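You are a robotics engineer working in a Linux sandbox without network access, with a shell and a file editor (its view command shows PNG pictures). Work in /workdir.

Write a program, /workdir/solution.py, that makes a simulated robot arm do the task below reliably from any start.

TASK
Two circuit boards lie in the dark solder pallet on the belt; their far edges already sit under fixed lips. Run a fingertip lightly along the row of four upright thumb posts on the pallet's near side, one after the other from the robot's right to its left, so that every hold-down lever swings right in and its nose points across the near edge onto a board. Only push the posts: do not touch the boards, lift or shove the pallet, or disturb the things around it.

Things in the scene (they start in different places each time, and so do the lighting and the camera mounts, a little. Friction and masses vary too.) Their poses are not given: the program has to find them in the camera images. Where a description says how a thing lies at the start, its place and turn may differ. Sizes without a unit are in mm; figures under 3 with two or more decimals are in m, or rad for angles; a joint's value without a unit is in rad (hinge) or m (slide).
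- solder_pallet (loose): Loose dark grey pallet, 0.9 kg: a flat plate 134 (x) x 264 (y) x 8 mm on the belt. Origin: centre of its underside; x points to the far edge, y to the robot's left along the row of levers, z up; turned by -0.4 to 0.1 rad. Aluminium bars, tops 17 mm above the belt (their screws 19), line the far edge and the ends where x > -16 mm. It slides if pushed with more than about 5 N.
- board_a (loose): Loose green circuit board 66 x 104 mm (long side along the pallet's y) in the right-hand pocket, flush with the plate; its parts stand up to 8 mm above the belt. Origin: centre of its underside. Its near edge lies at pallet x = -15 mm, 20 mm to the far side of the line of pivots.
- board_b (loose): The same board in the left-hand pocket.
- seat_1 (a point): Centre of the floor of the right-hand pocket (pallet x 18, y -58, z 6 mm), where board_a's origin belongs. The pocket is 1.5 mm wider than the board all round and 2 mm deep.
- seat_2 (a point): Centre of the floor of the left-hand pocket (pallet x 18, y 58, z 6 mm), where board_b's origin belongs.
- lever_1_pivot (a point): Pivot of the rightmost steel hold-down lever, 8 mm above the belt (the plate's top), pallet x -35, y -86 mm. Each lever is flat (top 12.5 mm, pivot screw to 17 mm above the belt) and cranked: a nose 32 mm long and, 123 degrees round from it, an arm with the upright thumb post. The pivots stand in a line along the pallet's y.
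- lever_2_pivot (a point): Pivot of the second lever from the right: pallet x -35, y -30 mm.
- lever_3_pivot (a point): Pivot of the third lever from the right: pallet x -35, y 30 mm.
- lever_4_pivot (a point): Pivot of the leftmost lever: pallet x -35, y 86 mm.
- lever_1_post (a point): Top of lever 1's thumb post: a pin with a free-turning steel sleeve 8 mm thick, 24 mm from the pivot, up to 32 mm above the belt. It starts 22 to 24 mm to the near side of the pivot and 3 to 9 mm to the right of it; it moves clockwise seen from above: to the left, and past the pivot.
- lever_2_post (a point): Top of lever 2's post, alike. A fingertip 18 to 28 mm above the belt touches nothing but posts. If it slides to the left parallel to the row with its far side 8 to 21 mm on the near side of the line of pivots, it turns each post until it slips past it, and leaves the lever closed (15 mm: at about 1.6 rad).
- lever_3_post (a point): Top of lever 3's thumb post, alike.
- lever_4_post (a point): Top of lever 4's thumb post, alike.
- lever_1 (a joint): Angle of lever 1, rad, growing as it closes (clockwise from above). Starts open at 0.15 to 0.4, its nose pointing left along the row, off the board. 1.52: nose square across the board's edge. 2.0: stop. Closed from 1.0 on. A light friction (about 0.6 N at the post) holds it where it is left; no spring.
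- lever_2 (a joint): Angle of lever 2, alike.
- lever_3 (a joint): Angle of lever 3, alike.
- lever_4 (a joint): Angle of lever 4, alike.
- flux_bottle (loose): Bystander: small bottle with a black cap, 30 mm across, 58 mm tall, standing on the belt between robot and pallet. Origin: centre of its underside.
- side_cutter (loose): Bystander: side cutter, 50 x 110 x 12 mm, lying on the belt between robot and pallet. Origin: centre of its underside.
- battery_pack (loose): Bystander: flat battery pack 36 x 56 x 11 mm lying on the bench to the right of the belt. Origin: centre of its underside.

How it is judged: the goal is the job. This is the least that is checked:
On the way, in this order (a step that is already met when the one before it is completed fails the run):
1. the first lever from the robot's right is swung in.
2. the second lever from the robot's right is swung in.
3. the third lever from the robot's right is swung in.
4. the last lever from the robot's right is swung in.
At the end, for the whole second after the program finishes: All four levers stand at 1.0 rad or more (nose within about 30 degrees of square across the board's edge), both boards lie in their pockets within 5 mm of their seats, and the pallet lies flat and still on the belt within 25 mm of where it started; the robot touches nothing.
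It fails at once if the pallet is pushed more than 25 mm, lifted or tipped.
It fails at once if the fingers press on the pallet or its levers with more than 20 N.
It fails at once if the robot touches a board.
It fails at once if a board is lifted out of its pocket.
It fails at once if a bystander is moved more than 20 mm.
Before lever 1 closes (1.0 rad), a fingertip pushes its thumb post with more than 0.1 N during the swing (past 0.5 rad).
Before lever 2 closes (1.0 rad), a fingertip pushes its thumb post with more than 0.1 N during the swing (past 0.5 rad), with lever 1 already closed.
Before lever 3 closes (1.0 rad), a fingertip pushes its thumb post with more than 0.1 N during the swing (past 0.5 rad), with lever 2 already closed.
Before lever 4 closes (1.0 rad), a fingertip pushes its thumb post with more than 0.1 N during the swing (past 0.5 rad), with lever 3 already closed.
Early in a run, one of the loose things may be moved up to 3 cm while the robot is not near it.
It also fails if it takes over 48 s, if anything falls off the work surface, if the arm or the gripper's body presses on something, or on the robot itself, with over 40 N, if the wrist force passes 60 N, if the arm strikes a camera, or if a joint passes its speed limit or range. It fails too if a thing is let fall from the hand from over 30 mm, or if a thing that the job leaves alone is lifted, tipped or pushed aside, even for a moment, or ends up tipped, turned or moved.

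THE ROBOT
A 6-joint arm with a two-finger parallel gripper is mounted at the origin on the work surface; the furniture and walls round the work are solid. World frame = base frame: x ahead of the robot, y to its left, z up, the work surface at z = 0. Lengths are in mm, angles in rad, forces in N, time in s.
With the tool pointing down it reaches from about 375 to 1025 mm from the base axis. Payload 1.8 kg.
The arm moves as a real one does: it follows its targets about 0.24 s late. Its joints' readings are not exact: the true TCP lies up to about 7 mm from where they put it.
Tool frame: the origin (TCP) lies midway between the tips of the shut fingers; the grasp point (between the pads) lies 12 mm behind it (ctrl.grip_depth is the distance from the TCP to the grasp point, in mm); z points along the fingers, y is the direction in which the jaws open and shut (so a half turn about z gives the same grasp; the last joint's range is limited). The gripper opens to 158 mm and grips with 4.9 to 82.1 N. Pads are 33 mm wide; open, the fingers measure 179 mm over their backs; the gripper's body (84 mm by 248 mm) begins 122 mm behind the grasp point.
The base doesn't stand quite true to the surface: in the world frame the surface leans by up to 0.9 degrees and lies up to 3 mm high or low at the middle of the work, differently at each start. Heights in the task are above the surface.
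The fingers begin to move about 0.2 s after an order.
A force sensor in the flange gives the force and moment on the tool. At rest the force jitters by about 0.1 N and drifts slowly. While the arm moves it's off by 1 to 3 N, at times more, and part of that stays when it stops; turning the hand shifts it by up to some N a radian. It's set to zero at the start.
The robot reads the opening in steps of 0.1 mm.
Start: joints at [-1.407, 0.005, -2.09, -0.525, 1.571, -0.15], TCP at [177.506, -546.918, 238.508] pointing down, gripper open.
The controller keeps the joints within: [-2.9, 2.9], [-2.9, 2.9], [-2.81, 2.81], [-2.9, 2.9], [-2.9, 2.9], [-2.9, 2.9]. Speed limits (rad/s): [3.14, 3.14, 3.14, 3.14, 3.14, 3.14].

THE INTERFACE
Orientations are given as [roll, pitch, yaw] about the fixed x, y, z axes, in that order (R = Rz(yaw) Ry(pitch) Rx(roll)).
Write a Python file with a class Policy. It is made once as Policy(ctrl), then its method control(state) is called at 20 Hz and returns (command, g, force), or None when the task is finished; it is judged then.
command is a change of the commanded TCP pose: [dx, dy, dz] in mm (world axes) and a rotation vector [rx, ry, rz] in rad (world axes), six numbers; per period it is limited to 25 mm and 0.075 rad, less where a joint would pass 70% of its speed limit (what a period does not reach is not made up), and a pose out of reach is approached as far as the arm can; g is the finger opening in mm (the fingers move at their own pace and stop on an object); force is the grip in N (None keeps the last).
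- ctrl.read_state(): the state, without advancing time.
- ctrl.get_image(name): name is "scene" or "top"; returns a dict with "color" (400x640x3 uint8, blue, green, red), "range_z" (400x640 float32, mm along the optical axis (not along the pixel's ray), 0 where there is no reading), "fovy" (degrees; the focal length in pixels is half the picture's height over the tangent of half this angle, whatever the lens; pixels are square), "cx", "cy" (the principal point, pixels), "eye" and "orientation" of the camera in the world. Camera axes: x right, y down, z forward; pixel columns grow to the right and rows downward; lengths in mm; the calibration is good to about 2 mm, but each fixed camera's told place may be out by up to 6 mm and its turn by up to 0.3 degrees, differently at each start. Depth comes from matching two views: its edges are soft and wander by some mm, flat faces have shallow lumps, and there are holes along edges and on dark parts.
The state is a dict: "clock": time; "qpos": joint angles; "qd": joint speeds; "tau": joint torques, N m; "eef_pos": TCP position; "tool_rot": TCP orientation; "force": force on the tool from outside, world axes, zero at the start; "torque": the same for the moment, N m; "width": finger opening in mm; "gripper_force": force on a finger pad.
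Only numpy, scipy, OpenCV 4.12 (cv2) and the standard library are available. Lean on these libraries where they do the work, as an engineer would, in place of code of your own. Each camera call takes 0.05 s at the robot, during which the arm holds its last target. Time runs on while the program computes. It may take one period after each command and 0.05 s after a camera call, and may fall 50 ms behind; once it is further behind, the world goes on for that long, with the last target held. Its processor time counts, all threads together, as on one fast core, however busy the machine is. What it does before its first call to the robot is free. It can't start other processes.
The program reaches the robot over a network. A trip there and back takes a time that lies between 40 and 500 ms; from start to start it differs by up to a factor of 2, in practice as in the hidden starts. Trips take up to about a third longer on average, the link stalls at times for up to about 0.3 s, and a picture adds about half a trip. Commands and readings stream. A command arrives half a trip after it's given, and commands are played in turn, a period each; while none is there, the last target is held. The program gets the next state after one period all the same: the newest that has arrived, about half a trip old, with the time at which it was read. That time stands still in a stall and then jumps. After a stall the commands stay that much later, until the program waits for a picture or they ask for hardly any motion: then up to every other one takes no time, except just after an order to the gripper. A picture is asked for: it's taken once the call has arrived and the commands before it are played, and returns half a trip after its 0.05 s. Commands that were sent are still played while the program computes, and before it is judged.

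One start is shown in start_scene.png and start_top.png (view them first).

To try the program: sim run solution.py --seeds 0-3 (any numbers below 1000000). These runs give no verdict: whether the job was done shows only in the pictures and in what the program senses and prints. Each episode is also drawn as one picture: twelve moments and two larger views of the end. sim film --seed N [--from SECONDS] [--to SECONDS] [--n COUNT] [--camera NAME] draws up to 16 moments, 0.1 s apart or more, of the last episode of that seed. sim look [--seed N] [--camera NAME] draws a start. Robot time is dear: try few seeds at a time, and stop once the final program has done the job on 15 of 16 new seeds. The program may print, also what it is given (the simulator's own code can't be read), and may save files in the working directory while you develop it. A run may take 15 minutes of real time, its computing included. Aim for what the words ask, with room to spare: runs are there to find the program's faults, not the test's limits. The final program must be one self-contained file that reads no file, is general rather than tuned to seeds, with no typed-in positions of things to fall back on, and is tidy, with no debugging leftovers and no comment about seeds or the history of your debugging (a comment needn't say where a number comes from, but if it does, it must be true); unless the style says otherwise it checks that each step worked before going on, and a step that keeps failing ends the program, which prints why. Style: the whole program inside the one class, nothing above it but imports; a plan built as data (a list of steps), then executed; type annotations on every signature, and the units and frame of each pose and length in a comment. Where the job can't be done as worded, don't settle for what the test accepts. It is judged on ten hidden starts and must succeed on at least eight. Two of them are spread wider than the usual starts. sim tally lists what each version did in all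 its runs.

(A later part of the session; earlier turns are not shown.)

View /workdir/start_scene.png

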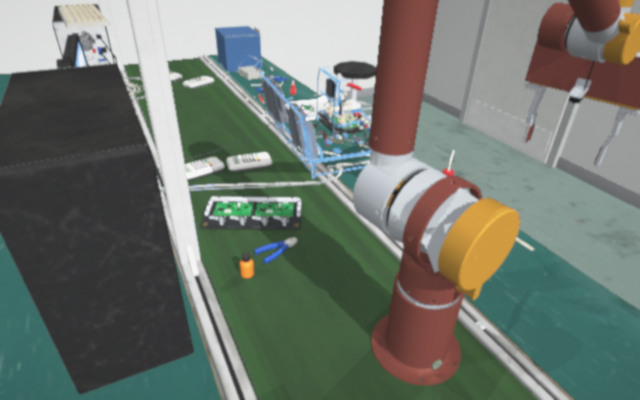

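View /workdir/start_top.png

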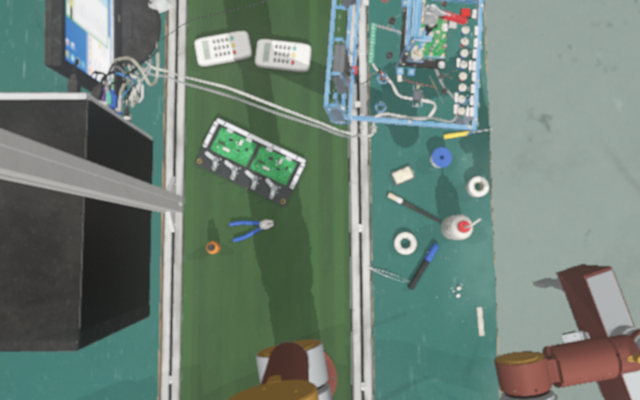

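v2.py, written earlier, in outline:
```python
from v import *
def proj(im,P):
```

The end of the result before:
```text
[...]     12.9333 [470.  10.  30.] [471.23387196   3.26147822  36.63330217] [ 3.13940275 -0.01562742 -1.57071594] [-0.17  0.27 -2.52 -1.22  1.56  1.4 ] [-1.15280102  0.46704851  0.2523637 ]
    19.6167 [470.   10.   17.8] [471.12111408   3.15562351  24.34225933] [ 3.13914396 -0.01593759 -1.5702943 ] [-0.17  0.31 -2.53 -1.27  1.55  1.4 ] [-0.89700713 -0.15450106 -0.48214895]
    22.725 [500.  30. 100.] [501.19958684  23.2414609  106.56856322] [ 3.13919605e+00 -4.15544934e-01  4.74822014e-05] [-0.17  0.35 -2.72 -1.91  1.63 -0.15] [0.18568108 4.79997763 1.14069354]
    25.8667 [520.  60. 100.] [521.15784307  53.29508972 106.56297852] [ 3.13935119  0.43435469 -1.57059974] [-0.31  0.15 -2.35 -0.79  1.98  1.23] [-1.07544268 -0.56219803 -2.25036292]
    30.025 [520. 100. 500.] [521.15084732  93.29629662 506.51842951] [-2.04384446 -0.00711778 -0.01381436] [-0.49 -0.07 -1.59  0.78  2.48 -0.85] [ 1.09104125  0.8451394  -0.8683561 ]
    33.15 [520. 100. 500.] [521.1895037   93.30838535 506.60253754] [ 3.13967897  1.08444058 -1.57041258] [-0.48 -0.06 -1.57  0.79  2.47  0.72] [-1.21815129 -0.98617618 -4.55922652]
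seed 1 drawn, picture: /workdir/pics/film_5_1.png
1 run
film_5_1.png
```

View /workdir/pics/film_5_1.png

```bash
cd /workdir; cat > v3.py <<'E'
from v2 import *
log,ims=pickle.load(open('data/e1.pkl','rb'))
for st,p in log:
    if 13<st['clock']<19.7 or 4<st['clock']<7: print(round(st['clock'],3),(p).round(1),st['eef_pos'].round(2),st['force'].round(2),st['width'])
for cam in ('top','scene'):
    t=[]
    for I in ims[1:]:
        im=I[cam];uv=proj(im,I['state']['eef_pos']);
        c=cv2.getRectSubPix(im['color'],(160,160),(float(uv[0]),float(uv[1]-25)))
        c=cv2.resize(c,None,fx=4,fy=4,interpolation=cv2.INTER_CUBIC);cv2.circle(c,(320,420),3,(0,0,255),-1);t.append(c)
    cv2.imwrite(cam+'.png',np.vstack([np.hstack(t[i:i+3]) for i in (0,3,6)]))
E
python3 v3.py
```

View /workdir/top.png

View /workdir/scene.png

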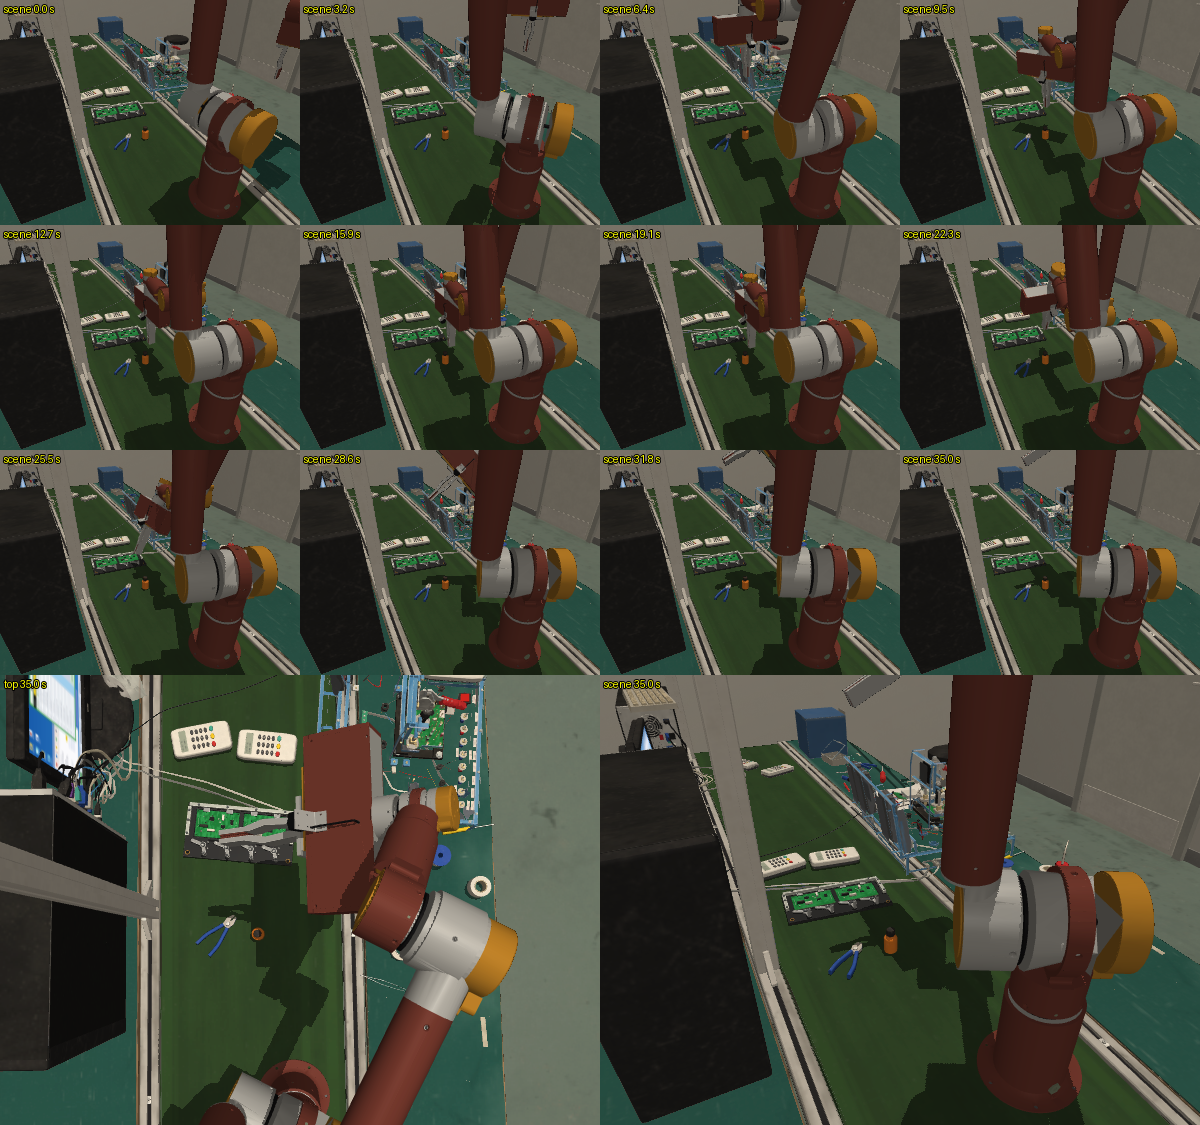

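```text
4.058 [474.8   6.4 330. ] [457.62 -95.08 339.22] [ 2.26  4.46 -0.13] 0.456
4.108 [476.6  14.5 330. ] [460.6  -79.8  339.15] [ 2.84  4.23 -0.29] 0.456
4.15 [478.   21.1 330. ] [462.44 -67.38 339.08] [1.88 3.75 0.21] 0.456
4.2 [479.1  26.  330. ] [464.57 -52.99 339.1 ] [1.04 3.99 0.47] 0.456
4.25 [479.8  29.  330. ] [466.17 -39.63 338.16] [1.28 3.78 0.08] 0.456
4.308 [480.  30. 330.] [467.6  -25.36 336.49] [ 2.37  4.6  -1.41] 0.456
4.35 [480.  30. 330.] [468.91 -16.26 336.03] [ 1.46  5.06 -0.14] 0.456
4.4 [480.  30. 330.] [470.51  -6.56 336.  ] [1.32 5.18 0.96] 0.456
4.458 [480.  30. 330.] [472.09   3.01 335.88] [1.35 5.09 0.3 ] 0.456
4.508 [480.  30. 330.] [473.38   9.47 335.79] [ 1.23  5.56 -0.4 ] 0.456
4.558 [480.  30. 330.] [474.99  14.23 336.06] [1.49 5.77 0.03] 0.456
4.608 [480.  30. 330.] [476.65  17.31 336.48] [1.49 4.96 0.38] 0.456
4.658 [480.  30. 330.] [477.89  19.42 336.67] [ 1.52  4.5  -0.18] 0.456
4.692 [480.  30. 330.] [478.46  20.46 336.61] [ 1.34  4.56 -0.27] 0.456
4.75 [480.  30. 330.] [479.19  21.56 336.45] [1.41 5.09 0.02] 0.456
4.783 [480.  30. 330.] [479.5   22.01 336.36] [ 1.28  4.85 -0.33] 0.456
4.858 [480.  30. 330.] [480.07  22.43 336.33] [1.31 4.72 0.14] 0.456
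4.908 [480.  30. 330.] [480.36  22.62 336.32] [1.11 4.48 0.05] 0.456
4.958 [480.  30. 330.] [480.58  22.77 336.34] [0.88 4.31 0.01] 0.456
5.0 [480.  30. 330.] [480.7   22.87 336.36] [1.03 4.06 0.11] 0.456
5.492 [480.   30.  329.3] [481.15  23.27 336.56] [1.43 4.51 0.02] 0.456
5.542 [480.   30.  327.1] [481.14  23.28 336.54] [1.48 4.74 0.5 ] 0.456
5.6 [480.   30.  323.6] [481.17  23.3  336.57] [1.03 4.6  0.23] 0.456
5.625 [480.   30.  318.8] [481.17  23.28 336.57] [1.19 4.59 0.28] 0.456
5.692 [480.  30. 313.] [481.25  23.29 336.61] [0.93 4.37 0.24] 0.456
5.742 [480.   30.  306.1] [481.61  23.26 336.7 ] [0.7  4.76 0.14] 0.456
5.8 [480.   30.  298.3] [482.7   23.12 337.08] [0.93 4.47 0.03] 0.456
5.842 [480.   30.  289.7] [483.93  22.95 337.21] [1.77 4.38 1.4 ] 0.456
5.9 [480.   30.  280.3] [484.52  22.87 334.92] [0.96 4.99 1.84] 0.456
5.933 [480.   30.  270.4] [484.19  22.97 331.97] [1.39 4.91 1.2 ] 0.456
6.0 [480.   30.  259.9] [482.96  23.03 323.9 ] [0.08 3.63 0.75] 0.456
6.05 [480.  30. 249.] [482.42  23.18 317.14] [1.68 4.37 0.84] 0.456
6.1 [480.   30.  237.9] [482.3   23.18 310.1 ] [0.76 5.12 0.38] 0.456
6.125 [480.   30.  226.5] [482.38  23.14 306.45] [1.26 5.04 0.32] 0.456
6.2 [480.  30. 215.] [482.74  23.15 294.46] [0.63 5.6  1.07] 0.456
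6.25 [480.   30.  203.5] [482.89  23.09 285.45] [1.15 5.46 1.2 ] 0.456
6.292 [480.   30.  192.1] [482.94  23.08 277.37] [1.52 4.74 0.29] 0.456
6.35 [480.  30. 181.] [483.04  23.09 265.51] [ 0.65  4.35 -0.34] 0.456
6.392 [480.   30.  170.1] [483.15  23.06 256.72] [0.69 5.32 0.62] 0.456
6.45 [480.   30.  159.6] [483.31  23.06 244.08] [ 1.79  4.54 -0.21] 0.456
6.5 [480.   30.  149.7] [483.4   23.04 232.99] [ 1.52  4.08 -0.14] 0.456
6.542 [480.   30.  140.3] [483.48  23.02 223.67] [ 1.12  5.41 -0.02] 0.456
6.6 [480.   30.  131.7] [483.57  23.01 210.61] [ 1.31  4.83 -0.52] 0.456
6.65 [480.   30.  123.9] [483.59  22.99 199.48] [1.17 4.38 0.03] 0.456
6.675 [480.  30. 117.] [483.62  23.   194.04] [ 0.75  4.   -0.1 ] 0.456
6.75 [480.   30.  111.2] [483.62  22.99 178.03] [1.59 4.63 0.08] 0.456
6.792 [480.   30.  106.4] [483.61  22.99 169.54] [ 1.15  4.72 -1.1 ] 0.456
6.85 [480.   30.  102.9] [483.5   22.99 158.2 ] [ 1.24  5.22 -0.97] 0.456
6.892 [480.   30.  100.7] [483.33  22.98 150.7 ] [ 1.18  3.94 -0.82] 0.456
6.942 [480.  30. 100.] [483.24  23.04 142.49] [ 1.19  5.32 -0.1 ] 0.456
13.417 [470.  10.  30.] [471.23   3.27  36.62] [-1.07  0.21  0.4 ] 0.456
13.458 [470.  10.  30.] [471.19   3.26  36.59] [-0.74  0.28  0.4 ] 0.456
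13.508 [470.  10.  30.] [471.18   3.27  36.6 ] [-1.19  0.31  0.73] 0.456
13.567 [470.  10.  30.] [471.2    3.26  36.59] [-0.95  0.13  0.46] 0.456
13.617 [470.  10.  30.] [471.2    3.28  36.59] [-0.99  0.17  0.2 ] 0.456
13.667 [470.  10.  30.] [471.17   3.25  36.57] [-0.81  0.19  0.55] 0.456
13.717 [470.   10.   29.6] [471.18   3.27  36.58] [-1.47 -0.06  0.28] 0.456
13.758 [470.   10.   29.2] [471.2    3.25  36.59] [-1.23  0.21  0.61] 0.456
13.817 [470.   10.   28.8] [471.19   3.27  36.58] [-0.99  0.35  0.3 ] 0.456
13.867 [470.   10.   28.4] [471.19   3.25  36.58] [-0.75  0.48  0.34] 0.456
13.908 [470.  10.  28.] [471.2    3.28  36.56] [-0.86  0.02  0.45] 0.456
13.967 [470.   10.   27.6] [471.26   3.27  36.46] [-1.27  0.14  0.17] 0.456
14.017 [470.   10.   27.2] [471.28   3.24  36.26] [-0.9   0.04  0.1 ] 0.456
14.067 [470.   10.   26.8] [471.22   3.26  35.95] [-1.13  0.    0.68] 0.456
14.092 [470.   10.   26.4] [471.22   3.26  35.79] [-1.11  0.16  0.65] 0.456
14.158 [470.  10.  26.] [471.18   3.27  35.31] [-0.89  0.34  0.64] 0.456
14.208 [470.   10.   25.6] [471.17   3.28  34.93] [-0.92  0.21  0.54] 0.456
14.267 [470.   10.   25.2] [471.18   3.28  34.5 ] [-0.8   0.02  0.28] 0.456
14.317 [470.   10.   24.8] [471.18   3.26  34.11] [-1.29 -0.01  0.16] 0.456
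14.367 [470.   10.   24.4] [471.19   3.26  33.72] [-1.26  0.1   0.13] 0.456
14.408 [470.  10.  24.] [471.17   3.26  33.38] [-1.25  0.23  0.01] 0.456
14.467 [470.   10.   23.6] [471.2    3.26  32.95] [-1.32  0.36 -0.16] 0.456
14.517 [470.   10.   23.2] [471.21   3.27  32.56] [-1.36  0.23  0.05] 0.456
14.558 [470.   10.   22.8] [471.19   3.26  32.21] [-1.13  0.4   0.  ] 0.456
14.617 [470.   10.   22.4] [471.21   3.25  31.77] [-1.08  0.29 -0.15] 0.456
14.667 [470.  10.  22.] [471.18   3.27  31.38] [-0.86  0.13  0.1 ] 0.456
14.717 [470.   10.   21.6] [471.22   3.28  31.02] [-1.06 -0.02  0.23] 0.456
14.767 [470.   10.   21.2] [471.21   3.26  30.62] [-0.84  0.19  0.12] 0.456
14.817 [470.   10.   20.8] [471.2    3.26  30.22] [-1.07 -0.23  0.  ] 0.456
14.867 [470.   10.   20.4] [471.21   3.27  29.83] [-1.23  0.15 -0.02] 0.456
14.908 [470.  10.  20.] [471.21   3.27  29.5 ] [-1.23  0.18  0.26] 0.456
14.942 [470.   10.   19.6] [471.21   3.26  29.23] [-1.39  0.25  0.06] 0.456
15.017 [470.   10.   19.2] [471.2    3.25  28.63] [-1.04 -0.62  0.21] 0.456
15.067 [470.   10.   18.8] [471.23   3.26  28.25] [-1.07  0.02  0.26] 0.456
15.117 [470.   10.   18.4] [471.23   3.27  27.85] [-1.5  -0.19  0.19] 0.456
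15.167 [470.  10.  18.] [471.23   3.28  27.45] [-1.33 -0.3   0.21] 0.456
15.217 [470.   10.   17.6] [471.21   3.26  27.03] [-1.29 -0.08 -0.14] 0.456
15.258 [470.   10.   17.2] [471.23   3.26  26.72] [-0.88 -0.07 -0.33] 0.456
15.317 [470.   10.   16.8] [471.22   3.25  26.24] [-0.85  0.15 -0.38] 0.456
15.367 [470.   10.   16.4] [471.21   3.27  25.84] [-0.9  -0.52  0.26] 0.456
15.417 [470.  10.  16.] [471.22   3.27  25.44] [-0.76 -0.35  0.14] 0.456
15.467 [470.   10.   15.6] [471.2    3.26  25.04] [-0.85 -0.43  0.08] 0.456
15.508 [470.   10.   15.2] [471.22   3.26  24.71] [-0.89 -0.    0.12] 0.456
15.533 [470.   10.   14.8] [471.2    3.27  24.5 ] [-0.97 -0.14 -0.18] 0.456
15.608 [470.   10.   14.4] [471.21   3.26  23.9 ] [-0.99 -0.18 -0.15] 0.456
15.658 [470.  10.  14.] [471.23   3.25  23.51] [-1.1  -0.15 -0.15] 0.456
15.708 [470.   10.   13.6] [471.23   3.27  23.12] [-1.51 -0.1  -0.24] 0.456
15.767 [470.   10.   13.2] [471.2    3.26  22.66] [-0.99  0.16 -0.28] 0.456
15.817 [470.   10.   12.8] [471.21   3.27  22.31] [-1.04 -0.12 -0.48] 0.456
15.867 [470.   10.   12.4] [471.22   3.26  21.96] [-1.37 -0.42 -0.18] 0.456
15.917 [470.  10.  12.] [471.22   3.26  21.58] [-1.2   0.21 -0.11] 0.456
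15.967 [470.   10.   11.6] [471.22   3.27  21.21] [-1.5   0.08  0.04] 0.456
16.017 [470.   10.   11.2] [471.24   3.25  20.83] [-1.32 -0.19  0.18] 0.456
16.067 [470.   10.   10.8] [471.24   3.26  20.45] [-1.68 -0.24 -0.06] 0.456
16.108 [470.   10.   10.4] [471.23   3.26  20.11] [-1.61 -0.84  0.18] 0.456
16.158 [470.  10.  10.] [471.22   3.27  19.7 ] [-1.29 -0.21 -0.09] 0.456
16.217 [470.   10.    9.6] [471.22   3.26  19.23] [-1.43 -0.57  0.25] 0.456
16.267 [470.   10.    9.2] [471.23   3.25  18.85] [-1.55  0.07  0.16] 0.456
16.308 [470.   10.    8.8] [471.22   3.27  18.5 ] [-1.32 -0.03  0.15] 0.456
16.367 [470.   10.    8.4] [471.21   3.26  18.04] [-1.41 -0.4   0.2 ] 0.456
16.408 [470.  10.   8.] [471.21   3.27  17.71] [-1.42 -0.36  0.45] 0.456
16.467 [470.   10.    7.6] [471.2    3.26  17.23] [-1.17 -0.2   0.11] 0.456
16.517 [470.   10.    7.2] [471.22   3.27  16.84] [-1.51 -0.24  0.04] 0.456
16.558 [470.   10.    6.8] [471.24   3.26  16.52] [-1.27 -0.16 -0.35] 0.456
16.617 [470.   10.    6.4] [471.23   3.28  16.04] [-1.08  0.26  0.43] 0.456
16.667 [470.  10.   6.] [471.2    3.25  15.62] [-1.3  -0.14  0.2 ] 0.456
16.708 [470.   10.    5.6] [471.23   3.25  15.31] [-1.26 -0.01  0.08] 0.456
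16.758 [470.   10.    5.2] [471.22   3.26  14.91] [-1.28 -0.21  0.24] 0.456
16.817 [470.   10.    4.8] [471.22   3.26  14.44] [-1.65 -0.16  0.46] 0.456
16.867 [470.   10.    4.4] [471.22   3.25  14.04] [-1.03 -0.13  0.19] 0.456
16.908 [470.  10.   4.] [471.22   3.26  13.71] [-1.16 -0.28 -0.1 ] 0.456
16.967 [470.   10.    3.6] [471.22   3.28  13.24] [-1.18 -0.36  0.4 ] 0.456
17.017 [470.   10.    3.2] [471.22   3.26  12.84] [-1.23 -0.15  0.17] 0.456
17.067 [470.   10.    2.8] [471.23   3.26  12.45] [-1.44 -0.24 -0.01] 0.456
17.117 [470.   10.    2.4] [471.24   3.26  12.05] [-1.06 -0.15  0.08] 0.456
17.167 [470.  10.   2.] [471.22   3.27  11.65] [-1.3  -0.21  0.29] 0.456
17.217 [470.   10.    1.6] [471.21   3.25  11.23] [-1.28  0.09  0.26] 0.456
17.267 [470.   10.    1.2] [471.24   3.25  10.86] [-1.08 -0.07  0.12] 0.456
17.317 [470.   10.    0.8] [471.24   3.26  10.45] [-1.   -0.    0.21] 0.456
17.367 [4.7e+02 1.0e+01 4.0e-01] [471.22   3.26  10.05] [-0.67 -0.27 -0.25] 0.456
17.417 [470.  10.   0.] [471.22   3.26   9.64] [-1.14  0.15 -0.01] 0.456
17.458 [ 4.7e+02  1.0e+01 -4.0e-01] [471.21   3.26   9.3 ] [-0.84 -0.1   0.4 ] 0.456
17.517 [470.   10.   -0.8] [471.21   3.25   8.84] [-0.72 -0.14  0.05] 0.456
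17.517 [470.   10.   -1.2] [471.21   3.25   8.84] [-0.72 -0.14  0.05] 0.456
17.617 [470.   10.   -1.6] [471.22   3.25   8.04] [-1.11  0.21  0.04] 0.456
17.667 [470.  10.  -2.] [471.21   3.27   7.64] [-1.16  0.07  0.09] 0.456
17.7 [470.   10.   -2.4] [471.21   3.27   7.36] [-0.86  0.35 -0.15] 0.456
17.767 [470.   10.   -2.8] [471.22   3.26   6.85] [-1.29  0.07  0.09] 0.456
17.808 [470.   10.   -3.2] [471.2    3.26   6.49] [-1.01  0.25  0.44] 0.456
17.867 [470.   10.   -3.6] [471.21   3.26   6.04] [-0.62  0.36  0.37] 0.456
17.917 [470.  10.  -4.] [471.21   3.26   5.64] [-0.58  0.39  0.25] 0.456
17.958 [470.   10.   -4.4] [471.22   3.26   5.31] [-1.09  0.36 -0.29] 0.456
18.0 [470.   10.   -4.8] [471.22   3.26   4.98] [-1.07  0.31  0.47] 0.456
18.058 [470.   10.   -5.2] [471.2    3.26   4.5 ] [-0.77  0.28  0.22] 0.456
18.117 [470.   10.   -5.6] [471.23   3.26   4.05] [-0.69 -0.16  0.27] 0.456
18.167 [470.  10.  -6.] [471.23   3.26   3.65] [-1.08 -0.17  0.41] 0.456
18.208 [470.   10.   -6.4] [471.21   3.26   3.3 ] [-1.13 -0.08  0.01] 0.456
18.267 [470.   10.   -6.8] [471.24   3.26   2.85] [-0.81 -0.3   0.19] 0.456
18.317 [470.   10.   -7.2] [471.25   3.25   2.49] [-4.67  0.18  7.87] 0.456
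18.367 [470.   10.   -6.7] [471.29   3.26   2.47] [-8.53  0.56 15.48] 0.456
18.408 [470.   10.   -5.3] [471.29   3.25   2.44] [-11.     0.65  19.72] 0.456
18.458 [470.   10.   -3.3] [471.29   3.24   2.41] [-15.73   1.09  28.45] 0.456
18.517 [470.   10.   -0.7] [471.29   3.26   2.37] [-19.02   1.79  34.95] 0.456
18.567 [470.   10.    2.2] [471.33   3.23   2.37] [-22.19   2.18  40.82] 0.456
18.608 [470.   10.    5.3] [471.3    3.25   2.35] [-22.81   2.35  42.16] 0.456
18.658 [470.   10.    8.4] [471.33   3.22   2.37] [-22.64   2.23  41.95] 0.456
18.717 [470.   10.   11.3] [471.3    3.24   2.36] [-22.01   2.29  41.01] 0.456
18.758 [470.   10.   13.9] [471.31   3.25   2.43] [-14.88   1.05  25.31] 0.456
18.817 [470.   10.   15.9] [471.17   3.22   2.68] [-0.27 -0.04 -0.66] 0.456
18.858 [470.   10.   17.3] [470.35   2.94   3.51] [-0.74 -1.15 -0.03] 0.456
18.917 [470.   10.   17.8] [469.22   3.78   5.41] [-1.26  0.27 -0.88] 0.456
18.967 [470.   10.   17.8] [469.15   3.32   8.15] [-0.82 -0.75 -0.54] 0.456
19.0 [470.   10.   17.8] [469.16   3.22  10.18] [-0.86 -0.8  -0.41] 0.456
19.067 [470.   10.   17.8] [468.81   3.78  13.9 ] [-1.22  0.   -0.44] 0.456
19.117 [470.   10.   17.8] [468.61   3.44  16.41] [-1.65 -0.68 -0.59] 0.456
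19.158 [470.   10.   17.8] [468.99   3.55  18.37] [-1.67 -0.5  -0.35] 0.456
19.217 [470.   10.   17.8] [469.88   3.44  20.73] [-0.74 -0.32  0.26] 0.456
19.267 [470.   10.   17.8] [470.41   3.19  22.06] [-0.69 -0.78 -0.12] 0.456
19.317 [470.   10.   17.8] [470.56   3.33  22.81] [-0.34  0.02 -0.25] 0.456
19.367 [470.   10.   17.8] [470.56   3.24  23.23] [-0.66 -0.44 -0.46] 0.456
19.408 [470.   10.   17.8] [470.57   3.22  23.45] [-0.51 -0.21 -0.5 ] 0.456
19.45 [470.   10.   17.8] [470.63   3.3   23.63] [-0.56 -0.57 -0.32] 0.456
19.508 [470.   10.   17.8] [470.72   3.21  23.83] [-0.54 -0.31 -0.34] 0.456
19.567 [470.   10.   17.8] [470.82   3.2   23.96] [-0.69 -0.37 -0.38] 0.456
19.617 [470.   10.   17.8] [470.87   3.21  24.04] [-0.9  -0.15 -0.48] 0.456
```

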